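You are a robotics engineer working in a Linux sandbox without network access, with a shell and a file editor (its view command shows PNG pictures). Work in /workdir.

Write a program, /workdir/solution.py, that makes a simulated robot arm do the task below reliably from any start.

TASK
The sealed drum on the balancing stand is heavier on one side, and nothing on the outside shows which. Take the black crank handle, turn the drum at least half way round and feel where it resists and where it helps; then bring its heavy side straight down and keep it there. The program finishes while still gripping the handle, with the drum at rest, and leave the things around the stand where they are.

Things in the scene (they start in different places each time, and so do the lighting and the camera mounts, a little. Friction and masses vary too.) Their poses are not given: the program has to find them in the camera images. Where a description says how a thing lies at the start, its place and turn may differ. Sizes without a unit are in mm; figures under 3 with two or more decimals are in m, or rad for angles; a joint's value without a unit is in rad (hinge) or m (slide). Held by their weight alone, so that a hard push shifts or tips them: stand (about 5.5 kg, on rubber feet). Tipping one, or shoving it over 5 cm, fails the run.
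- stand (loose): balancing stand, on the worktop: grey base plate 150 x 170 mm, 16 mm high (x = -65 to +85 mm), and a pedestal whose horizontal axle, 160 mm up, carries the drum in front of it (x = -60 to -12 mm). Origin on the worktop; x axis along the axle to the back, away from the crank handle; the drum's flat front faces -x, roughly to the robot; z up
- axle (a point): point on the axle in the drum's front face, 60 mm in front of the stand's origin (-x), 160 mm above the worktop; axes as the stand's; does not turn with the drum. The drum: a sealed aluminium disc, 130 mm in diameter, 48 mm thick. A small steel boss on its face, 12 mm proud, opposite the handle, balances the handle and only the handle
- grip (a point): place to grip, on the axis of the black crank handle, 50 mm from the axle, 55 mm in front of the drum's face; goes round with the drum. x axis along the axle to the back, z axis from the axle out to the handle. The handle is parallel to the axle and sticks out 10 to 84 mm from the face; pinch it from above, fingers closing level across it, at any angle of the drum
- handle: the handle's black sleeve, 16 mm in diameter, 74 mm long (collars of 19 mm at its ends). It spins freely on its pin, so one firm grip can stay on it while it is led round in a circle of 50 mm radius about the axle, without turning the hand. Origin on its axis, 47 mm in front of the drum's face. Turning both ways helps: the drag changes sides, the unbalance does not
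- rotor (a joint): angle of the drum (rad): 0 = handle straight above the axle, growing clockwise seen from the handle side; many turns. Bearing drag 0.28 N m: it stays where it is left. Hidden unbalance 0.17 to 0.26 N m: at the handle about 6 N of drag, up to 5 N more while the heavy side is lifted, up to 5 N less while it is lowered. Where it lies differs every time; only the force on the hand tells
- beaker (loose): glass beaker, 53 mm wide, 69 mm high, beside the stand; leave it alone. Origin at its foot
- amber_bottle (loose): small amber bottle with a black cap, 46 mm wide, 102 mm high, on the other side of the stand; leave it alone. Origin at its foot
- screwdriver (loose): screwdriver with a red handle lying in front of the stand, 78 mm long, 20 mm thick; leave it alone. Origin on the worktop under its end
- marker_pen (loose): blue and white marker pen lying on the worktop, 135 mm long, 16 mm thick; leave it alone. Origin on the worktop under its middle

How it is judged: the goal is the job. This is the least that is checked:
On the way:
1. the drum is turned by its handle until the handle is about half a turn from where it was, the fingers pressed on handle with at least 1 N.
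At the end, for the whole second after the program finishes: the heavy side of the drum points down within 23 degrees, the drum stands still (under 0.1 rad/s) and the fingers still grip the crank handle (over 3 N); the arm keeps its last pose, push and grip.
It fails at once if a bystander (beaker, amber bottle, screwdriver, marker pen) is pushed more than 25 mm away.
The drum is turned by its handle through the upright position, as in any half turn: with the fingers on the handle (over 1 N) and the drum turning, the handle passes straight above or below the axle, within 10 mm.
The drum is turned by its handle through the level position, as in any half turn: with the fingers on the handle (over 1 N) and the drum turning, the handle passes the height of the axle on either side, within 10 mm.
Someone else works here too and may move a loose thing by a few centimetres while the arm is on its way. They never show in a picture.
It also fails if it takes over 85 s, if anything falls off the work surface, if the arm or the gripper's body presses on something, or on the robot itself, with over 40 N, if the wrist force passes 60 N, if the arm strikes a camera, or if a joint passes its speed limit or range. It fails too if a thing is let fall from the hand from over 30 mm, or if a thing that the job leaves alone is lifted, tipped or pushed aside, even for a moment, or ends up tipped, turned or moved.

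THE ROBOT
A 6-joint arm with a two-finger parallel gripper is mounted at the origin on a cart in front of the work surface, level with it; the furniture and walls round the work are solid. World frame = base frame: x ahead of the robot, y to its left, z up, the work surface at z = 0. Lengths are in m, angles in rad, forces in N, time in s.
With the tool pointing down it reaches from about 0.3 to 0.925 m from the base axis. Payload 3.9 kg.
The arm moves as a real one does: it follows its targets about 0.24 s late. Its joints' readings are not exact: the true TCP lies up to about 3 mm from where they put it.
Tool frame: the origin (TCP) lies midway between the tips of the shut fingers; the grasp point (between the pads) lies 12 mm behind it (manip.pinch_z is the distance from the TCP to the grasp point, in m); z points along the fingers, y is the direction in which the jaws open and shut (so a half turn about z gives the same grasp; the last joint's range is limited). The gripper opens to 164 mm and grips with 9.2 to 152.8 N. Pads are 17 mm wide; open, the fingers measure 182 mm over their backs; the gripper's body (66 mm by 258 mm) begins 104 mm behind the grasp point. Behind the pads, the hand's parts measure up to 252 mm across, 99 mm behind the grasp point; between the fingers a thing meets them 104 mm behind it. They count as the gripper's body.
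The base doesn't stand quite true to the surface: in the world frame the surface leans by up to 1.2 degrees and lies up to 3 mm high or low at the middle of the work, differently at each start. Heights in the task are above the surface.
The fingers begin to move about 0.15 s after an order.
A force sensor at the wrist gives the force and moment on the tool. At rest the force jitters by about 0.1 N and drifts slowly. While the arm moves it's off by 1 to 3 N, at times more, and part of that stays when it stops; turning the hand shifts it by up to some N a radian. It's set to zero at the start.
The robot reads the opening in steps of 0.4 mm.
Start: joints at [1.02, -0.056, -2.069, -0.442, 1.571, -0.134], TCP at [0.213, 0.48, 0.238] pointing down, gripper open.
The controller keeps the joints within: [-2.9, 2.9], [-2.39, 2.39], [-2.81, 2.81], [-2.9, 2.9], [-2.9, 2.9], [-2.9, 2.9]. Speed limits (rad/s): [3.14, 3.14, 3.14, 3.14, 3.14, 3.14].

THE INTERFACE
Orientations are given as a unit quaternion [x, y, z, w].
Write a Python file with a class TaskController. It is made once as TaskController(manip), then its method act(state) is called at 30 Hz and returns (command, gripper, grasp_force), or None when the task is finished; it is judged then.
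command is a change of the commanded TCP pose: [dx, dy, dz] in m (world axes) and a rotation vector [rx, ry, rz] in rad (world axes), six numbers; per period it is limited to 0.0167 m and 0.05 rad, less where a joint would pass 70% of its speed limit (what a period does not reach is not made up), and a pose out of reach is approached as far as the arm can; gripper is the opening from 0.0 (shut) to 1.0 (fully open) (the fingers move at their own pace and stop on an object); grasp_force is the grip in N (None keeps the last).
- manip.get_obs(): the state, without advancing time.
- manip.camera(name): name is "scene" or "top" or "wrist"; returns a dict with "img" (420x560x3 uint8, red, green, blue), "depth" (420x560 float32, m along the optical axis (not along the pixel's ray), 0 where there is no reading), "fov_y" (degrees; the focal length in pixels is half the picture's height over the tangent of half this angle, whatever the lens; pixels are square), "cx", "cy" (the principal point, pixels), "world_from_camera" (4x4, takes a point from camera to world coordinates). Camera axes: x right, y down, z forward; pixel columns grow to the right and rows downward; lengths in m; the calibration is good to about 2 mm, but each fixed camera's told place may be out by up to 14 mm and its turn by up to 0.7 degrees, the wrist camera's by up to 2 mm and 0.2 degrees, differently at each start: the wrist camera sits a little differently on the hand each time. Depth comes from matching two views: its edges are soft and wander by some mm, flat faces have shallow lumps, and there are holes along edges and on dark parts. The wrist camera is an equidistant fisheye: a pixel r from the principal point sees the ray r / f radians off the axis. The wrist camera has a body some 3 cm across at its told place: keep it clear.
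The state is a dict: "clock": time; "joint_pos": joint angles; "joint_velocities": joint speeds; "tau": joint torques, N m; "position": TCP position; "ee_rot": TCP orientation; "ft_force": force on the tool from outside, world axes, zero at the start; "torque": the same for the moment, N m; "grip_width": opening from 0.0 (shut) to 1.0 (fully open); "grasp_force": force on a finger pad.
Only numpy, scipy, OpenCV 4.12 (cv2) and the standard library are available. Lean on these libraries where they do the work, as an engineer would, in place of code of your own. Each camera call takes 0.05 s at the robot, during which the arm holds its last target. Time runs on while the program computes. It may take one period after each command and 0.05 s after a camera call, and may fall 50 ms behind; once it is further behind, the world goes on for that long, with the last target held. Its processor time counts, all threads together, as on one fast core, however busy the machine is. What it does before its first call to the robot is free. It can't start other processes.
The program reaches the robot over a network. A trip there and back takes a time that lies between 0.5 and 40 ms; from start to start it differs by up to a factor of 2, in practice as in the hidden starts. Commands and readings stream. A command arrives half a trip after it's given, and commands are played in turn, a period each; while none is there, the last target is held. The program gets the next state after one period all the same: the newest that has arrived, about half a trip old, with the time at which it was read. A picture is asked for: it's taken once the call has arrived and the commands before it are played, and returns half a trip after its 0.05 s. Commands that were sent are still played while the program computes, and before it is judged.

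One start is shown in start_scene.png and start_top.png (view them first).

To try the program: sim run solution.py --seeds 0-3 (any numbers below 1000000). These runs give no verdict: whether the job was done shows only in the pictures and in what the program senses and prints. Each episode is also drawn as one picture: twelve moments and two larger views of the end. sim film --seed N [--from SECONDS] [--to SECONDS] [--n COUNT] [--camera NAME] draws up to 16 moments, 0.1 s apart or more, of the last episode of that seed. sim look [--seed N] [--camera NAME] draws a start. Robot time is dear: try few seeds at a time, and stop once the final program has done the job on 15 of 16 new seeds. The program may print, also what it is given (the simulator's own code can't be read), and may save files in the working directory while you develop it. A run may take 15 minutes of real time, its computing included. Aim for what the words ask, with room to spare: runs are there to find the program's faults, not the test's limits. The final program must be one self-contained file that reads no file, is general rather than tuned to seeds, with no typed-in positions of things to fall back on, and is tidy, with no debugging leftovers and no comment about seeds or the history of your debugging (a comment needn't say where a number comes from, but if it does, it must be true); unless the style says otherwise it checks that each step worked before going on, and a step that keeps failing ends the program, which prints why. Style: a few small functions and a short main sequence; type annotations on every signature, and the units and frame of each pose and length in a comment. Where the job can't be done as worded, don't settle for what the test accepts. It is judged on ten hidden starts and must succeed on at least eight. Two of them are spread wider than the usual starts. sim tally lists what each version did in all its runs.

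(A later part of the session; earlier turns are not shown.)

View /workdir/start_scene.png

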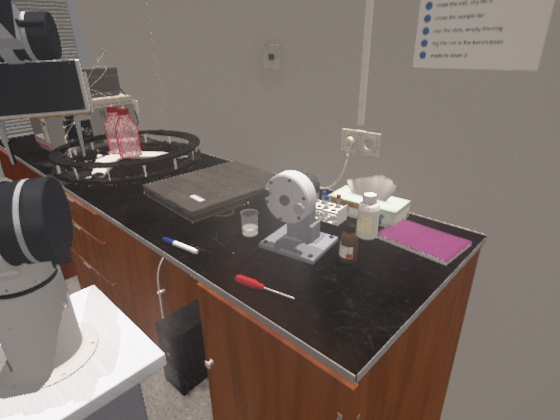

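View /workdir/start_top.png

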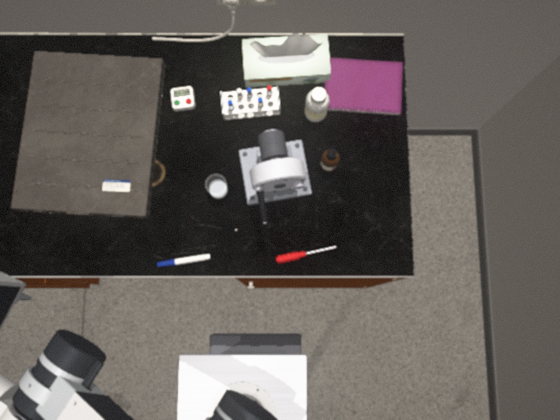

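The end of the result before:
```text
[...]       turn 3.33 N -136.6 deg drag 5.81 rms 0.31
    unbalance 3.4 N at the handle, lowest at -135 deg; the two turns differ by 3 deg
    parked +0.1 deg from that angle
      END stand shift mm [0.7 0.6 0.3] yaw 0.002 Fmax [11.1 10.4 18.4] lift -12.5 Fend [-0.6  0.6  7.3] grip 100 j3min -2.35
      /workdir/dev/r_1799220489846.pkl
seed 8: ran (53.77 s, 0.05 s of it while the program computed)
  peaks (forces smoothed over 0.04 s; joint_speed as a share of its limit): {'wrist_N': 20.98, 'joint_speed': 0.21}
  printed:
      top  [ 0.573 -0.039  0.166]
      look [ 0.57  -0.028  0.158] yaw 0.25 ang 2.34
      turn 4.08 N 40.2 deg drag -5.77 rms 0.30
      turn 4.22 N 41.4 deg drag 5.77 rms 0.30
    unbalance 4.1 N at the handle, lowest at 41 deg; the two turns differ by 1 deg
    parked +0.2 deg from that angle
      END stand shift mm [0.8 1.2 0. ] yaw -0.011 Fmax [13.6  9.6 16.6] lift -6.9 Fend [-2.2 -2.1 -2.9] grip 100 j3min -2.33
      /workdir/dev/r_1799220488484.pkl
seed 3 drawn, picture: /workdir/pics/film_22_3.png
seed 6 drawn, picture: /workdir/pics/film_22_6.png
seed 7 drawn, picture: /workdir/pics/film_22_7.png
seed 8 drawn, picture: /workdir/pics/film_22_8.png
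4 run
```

```bash
cd /workdir; cat solution.py; awk 'length>100{print FILENAME": "FNR}' solution.py
```

View /workdir/pics/film_22_6.png

```text
"""Crank an unbalanced drum round both ways, then park its heavy side straight down.

Units: m, rad, N, s.
World frame: the robot's base, z up.
Axle frame: origin on the axle in the drum's front face, x along the axle to the back, z up.
Drum angle: 0 with the handle above the axle, growing clockwise seen from the handle side.
"""
from collections import deque
from dataclasses import dataclass, replace
from typing import Any, Generator, Optional, TypeVar

import numpy as np
from scipy import ndimage
from scipy.optimize import least_squares
from scipy.spatial.transform import Rotation

T = TypeVar("T")
Steps = Generator[np.ndarray, None, T]  # yields one pose change per period, then returns a T

PERIOD = 1 / 30  # s
TIME_LIMIT = 85.0  # s
ATTEMPTS = 3

# Cylinders along x of the axle frame: (front x, back x, radius), m.
DRUM = (0.0, 0.048, 0.065)
BEARING = (0.063, 0.120, 0.031)
HANDLE = (-0.084, 0.0, 0.008)
AXLE_HEIGHT = 0.160  # m above the worktop
CRANK_RADIUS = 0.050  # m from the axle to the handle
GRIP_X = -0.055  # m, axle frame

LOOK_POINT = np.array([-0.135, 0.0, 0.125])  # TCP, m, axle frame
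LOOK_TILT = 0.17  # rad, fingers swung from straight down towards the drum
HOVER_Z = 0.095  # TCP, m, axle frame: clear of the drum and the handle
TRAVEL_Z = 0.33  # TCP, m, world
FULL_OPENING = 0.164  # m between the pads
APPROACH_OPENING = 0.070  # m between the pads
LIGHT_GRIP, FIRM_GRIP = 10.0, 100.0  # N

ARM_LAG = 0.27  # s from a command to the reading that shows it
CRANK_PULLS, CRANK_SPEEDS = (4.0, 9.0), (0.6, 0.3)  # N and rad/s: slower where the drum resists
CRANK_ACCELERATION = 0.5  # rad/s^2
LEAN = 6.0  # N down on the handle above and below the axle
AXLE_TRACKING = np.array([0.0, 6.0, 1.0])  # 1/s, axle frame: the stand can slide but not rise
# The arm is stiff along the line from its wrist to the TCP and soft across it, so the hand
# gives way to forces slowly along that line and quickly across it.
STIFF_LINE = (0.57, -0.82)  # unit vector: away from the base axis, up
GIVE_STIFF, GIVE_SOFT = 0.0001, 0.0004  # m/s per N
TOUCH_FORCE = 6.0  # N, counts as a collision on the way to the handle
MAX_FORCE = 35.0  # N, on the handle


class StepFailed(Exception):
    """A step did not work; the message says why."""


@dataclass(frozen=True)
class Crank:
    """Where the stand and its handle are."""

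    origin: np.ndarray  # of the axle frame, m, world
    axes: Rotation  # world from axle frame
    angle: float = 0.0  # drum angle, rad

    def to_local(self, points: np.ndarray) -> np.ndarray:
        """World points (m) in the axle frame."""
        return (points - self.origin) @ self.axes.as_matrix()

    def to_world(self, point: np.ndarray) -> np.ndarray:
        """An axle-frame point (m) in the world."""
        return self.origin + self.axes.apply(point)

    def hand(self, tilt: float = 0.0) -> Rotation:
        """World from tool: fingers down, closing across the handle, camera on the drum's side."""
        return self.axes * Rotation.from_euler("xy", [np.pi, -tilt])


def radial(angle: float) -> np.ndarray:
    """Unit vector from the axle to the handle at a drum angle (rad), axle frame."""
    return np.array([0.0, -np.sin(angle), np.cos(angle)])


def tangent(angle: float) -> np.ndarray:
    """Unit vector along which the handle moves as the drum angle (rad) grows, axle frame."""
    return radial(angle + np.pi / 2)


def angle_of(point: np.ndarray) -> float:
    """The drum angle (rad) that turns the handle towards a point (m, axle frame)."""
    return float(np.arctan2(-point[1], point[2]))


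def wrap(angle: float) -> float:
    """The same direction within [-pi, pi), rad."""
    return (angle + np.pi) % (2 * np.pi) - np.pi


# ---------------------------------------------------------------- seeing

def point_cloud(manip: Any, name: str) -> np.ndarray:
    """Take a picture; a point (m, world) per pixel, NaN where there is no depth."""
    view = manip.camera(name)
    depth = np.where(view["depth"] > 0, view["depth"], np.nan)
    focal = depth.shape[0] / 2 / np.tan(np.radians(view["fov_y"]) / 2)
    rows, cols = np.indices(depth.shape)
    rays = np.dstack([cols - view["cx"], rows - view["cy"]]) / focal
    if name == "wrist":  # equidistant fisheye
        off_axis = np.maximum(np.linalg.norm(rays, axis=2, keepdims=True), 1e-9)
        rays *= np.tan(off_axis) / off_axis
    pose = view["world_from_camera"]
    return np.dstack([rays * depth[..., None], depth]) @ pose[:3, :3].T + pose[:3, 3]


def cylinder_distance(points: np.ndarray, shape: tuple[float, float, float]) -> np.ndarray:
    """Signed distance (m) of points (m) from a cylinder round their frame's x axis."""
    front, back, radius = shape
    along = np.maximum(front - points[:, 0], points[:, 0] - back)
    across = np.hypot(points[:, 1], points[:, 2]) - radius
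    outside = np.hypot(np.maximum(along, 0), np.maximum(across, 0))
    return outside + np.minimum(np.maximum(along, across), 0)


def model_distance(points: np.ndarray, crank: Crank, with_handle: bool) -> np.ndarray:
    """Signed distance (m) of world points (m) from the drum, its bearing and perhaps the handle."""
    local = crank.to_local(points)
    parts = [cylinder_distance(local, DRUM), cylinder_distance(local, BEARING)]
    if with_handle:
        parts.append(cylinder_distance(local - CRANK_RADIUS * radial(crank.angle), HANDLE))
    return np.min(parts, axis=0)


def fit_model(points: np.ndarray, guess: Crank, noise: float,
              with_handle: bool = False) -> tuple[Crank, float]:
    """Fit the model to world points (m); also the share of them within twice the noise (m)."""
    points = points[::max(1, len(points) // (2500 if with_handle else 500))]

    def moved(change: np.ndarray) -> Crank:  # world x, y, z (m), yaw and drum angle (rad)
        return Crank(guess.origin + change[:3], guess.axes * Rotation.from_euler("z", change[3]),
                     guess.angle + change[4:].sum())

    scales = [1.0, 1.0, 1.0, 15.0] + [15.0] * with_handle
    fit = least_squares(lambda change: model_distance(points, moved(change), with_handle),
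                        np.zeros(len(scales)), loss="cauchy", f_scale=noise, x_scale=scales,
                        max_nfev=40)
    return moved(fit.x), float(np.mean(np.abs(fit.fun) < 2 * noise))


def find_drum(cloud: np.ndarray) -> Crank:
    """Rough place of the drum: of the things above axle height, the best match to its shape."""
    reach, height = np.hypot(cloud[..., 0], cloud[..., 1]), cloud[..., 2]
    labels, _ = ndimage.label((reach > 0.3) & (reach < 0.93)
                              & (height > AXLE_HEIGHT) & (height < AXLE_HEIGHT + 0.095))
    fits = []
    for label in np.flatnonzero(np.bincount(labels.ravel())[1:] > 400) + 1:
        points = cloud[labels == label]
        extent = np.ptp(points, axis=0)
        if extent[:2].min() < 0.08 or extent[:2].max() > 0.30:
            continue
        x, y = np.median(points[:, :2], axis=0)
        for yaw in np.arctan2(y, x) + np.array([-0.8, 0.0, 0.8]):
            axes = Rotation.from_euler("z", yaw)
            origin = np.array([x, y, AXLE_HEIGHT]) - axes.apply([DRUM[1] * 0.75, 0.0, 0.0])
            fits.append(fit_model(points, Crank(origin, axes), noise=0.003))
    crank, share = max(fits, key=lambda fit: fit[1], default=(None, 0.0))
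    if share < 0.55:
        raise StepFailed("no drum in the picture")
    return crank


def level_with_worktop(points: np.ndarray, crank: Crank) -> Crank:
    """Lean the axle frame like the worktop seen round it in the world points (m)."""
    local = crank.to_local(points)
    top = local[(np.abs(local[:, 2] + AXLE_HEIGHT) < 0.012)
                & (np.hypot(local[:, 0], local[:, 1]) < 0.22)][::20]
    if len(top) < 100:
        raise StepFailed("no worktop seen below the drum")
    plane = least_squares(lambda p: top[:, :2] @ p[:2] + p[2] - top[:, 2],
                          [0.0, 0.0, -AXLE_HEIGHT], loss="cauchy", f_scale=0.0015).x
    return replace(crank, axes=crank.axes * Rotation.from_rotvec([plane[1], -plane[0], 0.0]))


def points_round_axle(points: np.ndarray, crank: Crank, front: float, back: float) -> np.ndarray:
    """The world points (m) near the axle between two x values (m, axle frame)."""
    shape = (front, back, DRUM[2] + 0.012)
    return points[cylinder_distance(crank.to_local(points), shape) < 0]


def measure_crank(cloud: np.ndarray) -> Crank:
    """Exact place of the drum and angle of the handle, from a close picture."""
    points = cloud[np.isfinite(cloud[..., 0])]
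    crank = level_with_worktop(points, find_drum(cloud))
    handle = points_round_axle(points, crank, HANDLE[0], -0.025)
    if len(handle) < 60:
        raise StepFailed("no handle seen in front of the drum")
    crank = replace(crank, angle=angle_of(np.median(crank.to_local(handle), axis=0)))
    whole = points_round_axle(points, crank, HANDLE[0], BEARING[1])
    crank, share = fit_model(whole, crank, noise=0.0015, with_handle=True)
    if share < 0.6 or np.median(np.abs(model_distance(handle, crank, True))) > 0.004:
        raise StepFailed("the drum and handle seen do not match their description")
    return crank


def check_unmoved(cloud: np.ndarray, crank: Crank) -> None:
    """Fail unless a picture from over the handle shows the drum where it was measured."""
    points = points_round_axle(cloud[np.isfinite(cloud[..., 0])], crank, -0.015, BEARING[1])
    if len(points) < 500:
        raise StepFailed("the drum is no longer in its place")
    now, share = fit_model(points, crank, noise=0.0015)
    along, across, _ = np.abs(crank.to_local(now.origin))
    turn = (crank.axes.inv() * now.axes).magnitude()
    if share < 0.5 or along > 0.008 or across > 0.004 or turn > 0.05:
        raise StepFailed("the stand has been moved")


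# ---------------------------------------------------------------- moving

class Arm:
    """The newest readings and the targets sent so far."""

    def __init__(self, manip: Any) -> None:
        self.manip = manip
        self.state: dict[str, Any] = {}
        self.target = np.zeros(3)  # TCP, m, world
        self.opening = FULL_OPENING  # m between the pads
        self.grip = LIGHT_GRIP  # N
        self.force_zero = np.zeros(3)  # N, world

    def force(self) -> np.ndarray:
        """Force on the tool, N, world."""
        return self.state["ft_force"] - self.force_zero

    def step_to(self, target: np.ndarray) -> np.ndarray:
        """The command that shifts the TCP's target (m, world) without turning the hand."""
        shift, self.target = target - self.target, target
        return np.concatenate([shift, np.zeros(3)])


def wait(seconds: float) -> Steps[None]:
    """Hold the target."""
    for _ in range(round(seconds / PERIOD)):
        yield np.zeros(6)


def move(arm: Arm, goal: np.ndarray, hand: Optional[Rotation] = None, speed: float = 0.18,
         max_force: float = 20.0) -> Steps[np.ndarray]:
    """From rest, take the TCP through free air to goal (m, world), curving round the robot's base.

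    hand is world from tool at the goal, speed the mean speed (m/s), max_force (N) the change of
    force that stops the move. Returns the force sensor's mean reading on the way (N, world).
    """
    start = arm.target = arm.state["position"]
    now = Rotation.from_quat(arm.state["ee_rot"])
    turn = np.zeros(3) if hand is None else (hand * now.inv()).as_rotvec()
    seconds = max(np.linalg.norm(goal - start) / speed, np.linalg.norm(turn) / 0.5, 0.8)
    shares = (1 - np.cos(np.linspace(0, np.pi, round(seconds / PERIOD) + 1))) / 2
    shares = np.pad(shares, (0, round(0.6 / PERIOD)), mode="edge")  # lets the arm catch up
    readings = [arm.state["ft_force"]]
    for before, share in zip(shares, shares[1:]):
        xy = complex(*start[:2]) * (complex(*goal[:2]) / complex(*start[:2])) ** share
        command = arm.step_to(np.array([xy.real, xy.imag, start[2] + share * (goal - start)[2]]))
        command[3:] = (share - before) * turn
        yield command
        readings.append(arm.state["ft_force"])
        if np.linalg.norm(np.mean(readings[-2:], axis=0) - readings[0]) > max_force:
            yield arm.step_to(arm.state["position"])
            yield from wait(0.6)
            raise StepFailed("the hand touched something on its way")
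    if np.linalg.norm(arm.state["position"] - goal) > 0.004:
        raise StepFailed("the arm did not reach its goal")
    return np.mean(readings, axis=0)


def follow_handle(arm: Arm, crank: Crank) -> Crank:
    """Update the drum angle from the hand on the handle; keep the axle a crank's length away."""
    pads = crank.to_local(arm.state["position"]) + [0.0, 0.0, arm.manip.pinch_z]
    angle = crank.angle + wrap(angle_of(pads) - crank.angle)
    miss = (np.hypot(pads[1], pads[2]) - CRANK_RADIUS) * radial(angle)
    return Crank(crank.to_world(PERIOD * AXLE_TRACKING * miss), crank.axes, angle)


def check_grip(arm: Arm) -> None:
    """Fail unless the pads press on something as thick as the handle, with no undue load."""
    width = arm.state["grip_width"] * FULL_OPENING
    if abs(width - 2 * HANDLE[2]) > 0.005 or arm.state["grasp_force"] < 5.0:
        raise StepFailed(f"the handle is not in the fingers (opening {width * 1000:.0f} mm)")
    if np.linalg.norm(arm.force()) > MAX_FORCE:
        raise StepFailed("too much force on the handle")


def give(arm: Arm, force: np.ndarray) -> np.ndarray:
    """How far (m, world) the hand gives way in one period to a force (N, world)."""
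    outward = arm.target[:2] / np.linalg.norm(arm.target[:2])
    line = np.append(STIFF_LINE[0] * outward, STIFF_LINE[1])
    return PERIOD * (GIVE_SOFT * force + (GIVE_STIFF - GIVE_SOFT) * (force @ line) * line)


def relax(arm: Arm, seconds: float) -> Steps[None]:
    """Let the hand drift gently with the force on it."""
    for _ in range(round(seconds / PERIOD)):
        yield arm.step_to(arm.target + 0.5 * give(arm, arm.force()))


def give_across(arm: Arm, crank: Crank, pull: float) -> np.ndarray:
    """One period's shift (m, world) that steers the force across the handle's path.

    A sideways push swivels the stand on its feet. So the force along the crank arm is chosen to
    offset the sideways part of the pull (N) where it can, and elsewhere to weigh the feet down.
    """
    cos, sin = np.cos(crank.angle), np.sin(crank.angle)
    wanted = np.array([0.0, LEAN * cos ** 3 - 0.8 * pull * cos * sin])  # N, axial and radial
    across = crank.axes.apply([[1.0, 0.0, 0.0], radial(crank.angle)])
    return across.T @ across @ give(arm, across.T @ (across @ arm.force() - wanted))


def turn_drum(arm: Arm, crank: Crank, sweep: float) -> Steps[tuple[Crank, np.ndarray]]:
    """Lead the handle round by sweep (rad), always along the tangent at the place it has reached.

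    Returns the crank afterwards and rows of (drum angle in rad, pull in N) from while the drum
    turned; the pull is the force on the hand along the tangent.
    """
    start, direction = crank, np.sign(sweep)
    under_way = deque([0.0], maxlen=round(ARM_LAG / PERIOD))  # rad sent but not yet seen
    speed, pull, samples = 0.0, 0.0, []
    while (left := direction * (start.angle + sweep - crank.angle - sum(under_way))) > 0.005:
        check_grip(arm)
        if np.linalg.norm(crank.origin - start.origin) > 0.012:
            raise StepFailed("the stand slides instead of the drum turning")
        reading = arm.force() @ crank.axes.apply(tangent(crank.angle))
        if abs(crank.angle - start.angle) > 0.15:
            samples.append((crank.angle, reading))
        pull += 0.2 * (reading - pull)
        speed = min(np.interp(abs(pull), CRANK_PULLS, CRANK_SPEEDS),
                    speed + CRANK_ACCELERATION * PERIOD, np.sqrt(2 * CRANK_ACCELERATION * left))
        step = direction * speed * PERIOD
        heading = crank.axes.apply(tangent(crank.angle + sum(under_way) + step / 2))
        under_way.append(step)
        yield arm.step_to(arm.target + CRANK_RADIUS * step * heading + give_across(arm, crank, pull))
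        crank = follow_handle(arm, crank)
    yield from relax(arm, 0.7)
    return follow_handle(arm, crank), np.array(samples)


# ---------------------------------------------------------------- the job

def survey(arm: Arm) -> Crank:
    """Rough place of the drum from a fixed camera."""
    try:
        return find_drum(point_cloud(arm.manip, "top"))
    except StepFailed:
        return find_drum(point_cloud(arm.manip, "scene"))


def look(arm: Arm, guess: Crank) -> Steps[Crank]:
    """Measure the crank with the wrist camera, squarely from in front of the drum and above."""
    for _ in range(ATTEMPTS):
        yield from move(arm, guess.to_world(LOOK_POINT), guess.hand(LOOK_TILT))
        crank = measure_crank(point_cloud(arm.manip, "wrist"))
        if np.linalg.norm(crank.origin - guess.origin) < 0.025:
            return crank
        guess = crank
    raise StepFailed("the stand does not stay in one place")


def grasp(arm: Arm, crank: Crank) -> Steps[None]:
    """Pinch the handle from above, unless the stand turns out to have been moved."""
    # TCP with the pads on the handle, m, axle frame.
    grip = np.array([GRIP_X, 0.0, -arm.manip.pinch_z]) + CRANK_RADIUS * radial(crank.angle)
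    arm.opening = APPROACH_OPENING
    yield from move(arm, crank.to_world(np.array([grip[0], grip[1], HOVER_Z])), crank.hand())
    check_unmoved(point_cloud(arm.manip, "wrist"), crank)
    # The sensor's error averages out in motion but sticks at rest, so zero it on the way down.
    arm.force_zero = yield from move(arm, crank.to_world(grip), crank.hand(),
                                     speed=(HOVER_Z - grip[2]) / 3.5, max_force=TOUCH_FORCE)
    check_unmoved(point_cloud(arm.manip, "wrist"), crank)
    arm.opening = 0.0
    yield from relax(arm, 1.7)
    arm.grip = FIRM_GRIP
    yield from relax(arm, 0.5)
    check_grip(arm)


def back_off(arm: Arm) -> Steps[None]:
    """Open the fingers and rise to travelling height."""
    arm.opening, arm.grip = max(arm.opening, APPROACH_OPENING), LIGHT_GRIP
    yield from wait(1.0)
    yield from move(arm, np.append(arm.state["position"][:2], TRAVEL_Z))


def fit_unbalance(samples: np.ndarray) -> complex:
    """Fit pull = size * sin(down - angle) + drag to a turn's rows of (angle in rad, pull in N).

    Returns size * exp(i * down): size in N, down the drum angle with the heavy side lowest.
    """
    angle, pull = samples.T
    terms = np.column_stack([-np.sin(angle), np.cos(angle), np.ones_like(angle)])
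    fit = least_squares(lambda p: terms @ p - pull, np.zeros(3), loss="soft_l1")
    return complex(*fit.x[:2])


def feel_heavy_side(arm: Arm, crank: Crank) -> Steps[tuple[Crank, float]]:
    """Turn once round each way; returns the crank afterwards and the angle (rad) to park at."""
    found = []
    for direction in (1, -1):
        crank, samples = yield from turn_drum(arm, crank, direction * 2 * np.pi)
        found.append(fit_unbalance(samples))
    size, down = abs(np.mean(found)), float(np.angle(np.mean(found)))
    spread = abs(np.angle(found[0] / found[1]))
    print(f"unbalance {size:.1f} N at the handle, lowest at {np.degrees(down):.0f} deg; "
          f"the two turns differ by {np.degrees(spread):.0f} deg")
    if not 2.0 < size < 7.5 or spread > 0.5:
        raise StepFailed("the two turns give no clear heavy side")
    return crank, down


def park(arm: Arm, crank: Crank, down: float) -> Steps[None]:
    """Turn the drum the short way to the angle down (rad) and come to rest, still gripping."""
    for _ in range(ATTEMPTS):
        crank, _ = yield from turn_drum(arm, crank, wrap(down - crank.angle))
        yield from wait(0.6)
        settled = follow_handle(arm, crank)
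        yield from wait(0.5)
        crank = follow_handle(arm, crank)
        check_grip(arm)
        error = wrap(crank.angle - down)
        if abs(error) < 0.07 and abs(crank.angle - settled.angle) < 0.015:
            print(f"parked {np.degrees(error):+.1f} deg from that angle")
            return
    raise StepFailed("the drum does not come to rest with its heavy side down")


def job(arm: Arm) -> Steps[None]:
    """Find the drum, take its handle, feel for the heavy side and park it; retry on failure."""
    crank, down = None, None
    for _ in range(ATTEMPTS):
        try:
            crank = crank or survey(arm)
            yield from back_off(arm)
            crank = yield from look(arm, crank)
            yield from grasp(arm, crank)
            if down is None:
                crank, down = yield from feel_heavy_side(arm, crank)
            yield from park(arm, crank, down)
            return
        except StepFailed as failure:
            print(f"at {arm.state['clock']:.1f} s: {failure}")
    print(f"gave up after {ATTEMPTS} attempts")


class TaskController:
    """Plays the job, one command per period."""

    def __init__(self, manip: Any) -> None:
        self.arm = Arm(manip)
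        self.steps = job(self.arm)

    def act(self, state: dict[str, Any]) -> Optional[tuple[np.ndarray, float, float]]:
        self.arm.state = state
        if state["clock"] > TIME_LIMIT - 1.5:
            print("gave up: out of time")
            return None
        command = next(self.steps, None)
        if command is None:
            return None
        return command, self.arm.opening / FULL_OPENING, self.arm.grip
solution.py: 337
```

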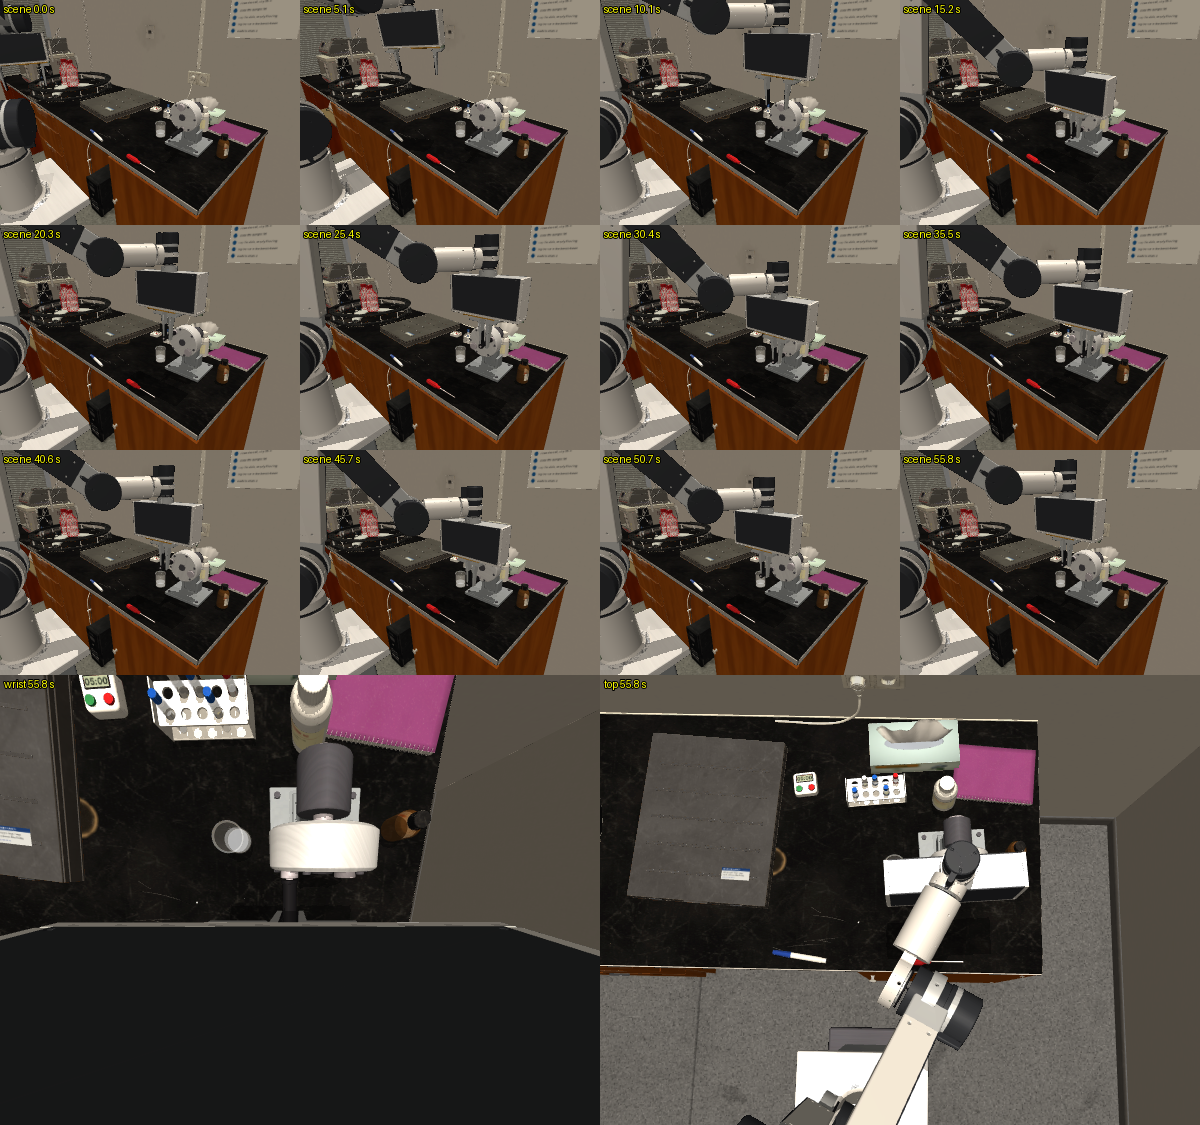

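```bash
cd /workdir; python3 - <<'E'
s=open('solution.py').read()
def rep(a,b):
    global s
    assert s.count(a)==1,a
    s=s.replace(a,b)
rep('''        yield arm.step_to(arm.target + CRANK_RADIUS * step * heading + give_across(arm, crank, pull))
''','''        shift = CRANK_RADIUS * step * heading + give_across(arm, crank, pull)
        yield arm.step_to(arm.target + shift)
''')
rep("# 1/s, axle frame: the stand can slide but not rise","# 1/s along the axle frame's x, y, z")
rep('"""Exact place of the drum','"""Close fit of the place of the drum')
rep('''"""Close fit of the place of the drum and angle of the handle, from a close picture."""''','''"""The drum's place and the handle's angle, from a wrist camera cloud (m, world)."""''')
rep('''"""Rough place of the drum: of the things above axle height, the best match to its shape."""''','''"""Rough place of the drum in a cloud (m, world): the tall thing that best fits its shape."""''')
rep('''"""Fail unless a picture from over the handle shows the drum where it was measured."""''','''"""Fail unless a cloud (m, world) from over the handle shows the drum where it was measured."""''')
open('solution.py','w').write(s)
E
awk 'length>100{print FILENAME": "FNR}' solution.py
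cat > dev/inj.py <<'E'

_n=dict(look=0,park=0);_lk=look;_pk_=park;_gr=grasp
def look(arm,g):
    c=yield from _lk(arm,g);_n['look']+=1
    return replace(c,origin=c.to_world(np.array([-.02,.025,0]))) if _n['look']==1 else c
def grasp(arm,c):
    yield from _gr(arm,c);print('  zero',c.axes.inv().apply(arm.force_zero).round(2))
def park(arm,c,d):
    _n['park']+=1
    if _n['park']==1: raise StepFailed('injected')
    yield from _pk_(arm,c,d)
E
cat solution.py dev/inj.py dev/wrap.py > dev/run.py; sim run dev/run.py --seeds 9-10
```

```text
seed 9: ran (74.23 s, 0.12 s of it while the program computed)
  peaks (forces smoothed over 0.04 s; joint_speed as a share of its limit): {'wrist_N': 19.96, 'joint_speed': 0.26}
  printed:
      top  [ 0.518 -0.226  0.153]
      look [ 0.504 -0.232  0.162] yaw -0.33 ang 1.36
    at 8.4 s: the stand has been moved
      look [ 0.505 -0.232  0.163] yaw -0.34 ang 1.36
      look [ 0.504 -0.232  0.162] yaw -0.33 ang 1.36
      zero [-0.38 -0.67 -0.24]
      turn 5.03 N -147.8 deg drag -5.78 rms 0.30
      turn 5.04 N -150.7 deg drag 5.76 rms 0.29
    unbalance 5.0 N at the handle, lowest at -149 deg; the two turns differ by 3 deg
    at 54.1 s: injected
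      look [ 0.504 -0.232  0.162] yaw -0.33 ang 1.38
      zero [-0.48 -0.59 -0.22]
    parked -0.5 deg from that angle
      END stand shift mm [ 0.8  1.3 -1.5] yaw -0.004 Fmax [12.2 12.6 15.6] lift -11.3 Fend [ 1.7 -7.   0.6] grip 100 j3min -2.35
      /workdir/dev/r_1799220835638.pkl
seed 10: ran (73.28 s, 0.22 s of it while the program computed)
  peaks (forces smoothed over 0.04 s; joint_speed as a share of its limit): {'wrist_N': 17.06, 'joint_speed': 0.24}
  printed:
      top  [ 0.539 -0.189  0.15 ]
      look [ 0.538 -0.19   0.159] yaw -0.22 ang 0.10
    at 8.3 s: the stand has been moved
      look [ 0.538 -0.19   0.16 ] yaw -0.23 ang 0.10
      look [ 0.538 -0.19   0.159] yaw -0.22 ang 0.09
      zero [0.04 0.14 0.02]
      turn 4.51 N 133.2 deg drag -5.82 rms 0.30
      turn 4.62 N 130.5 deg drag 5.74 rms 0.31
    unbalance 4.6 N at the handle, lowest at 132 deg; the two turns differ by 3 deg
    at 53.6 s: injected
      look [ 0.537 -0.19   0.159] yaw -0.22 ang 0.13
      zero [0.11 0.13 0.05]
    parked -0.2 deg from that angle
      END stand shift mm [ 0.7  0.4 -1. ] yaw -0.010 Fmax [ 8.4 11.6 15.6] lift -10.1 Fend [-0.4 -1.   6.6] grip 100 j3min -2.34
      /workdir/dev/r_1799220831677.pkl
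seed 9 drawn, picture: /workdir/pics/film_24_9.png
seed 10 drawn, picture: /workdir/pics/film_24_10.png
2 run
```

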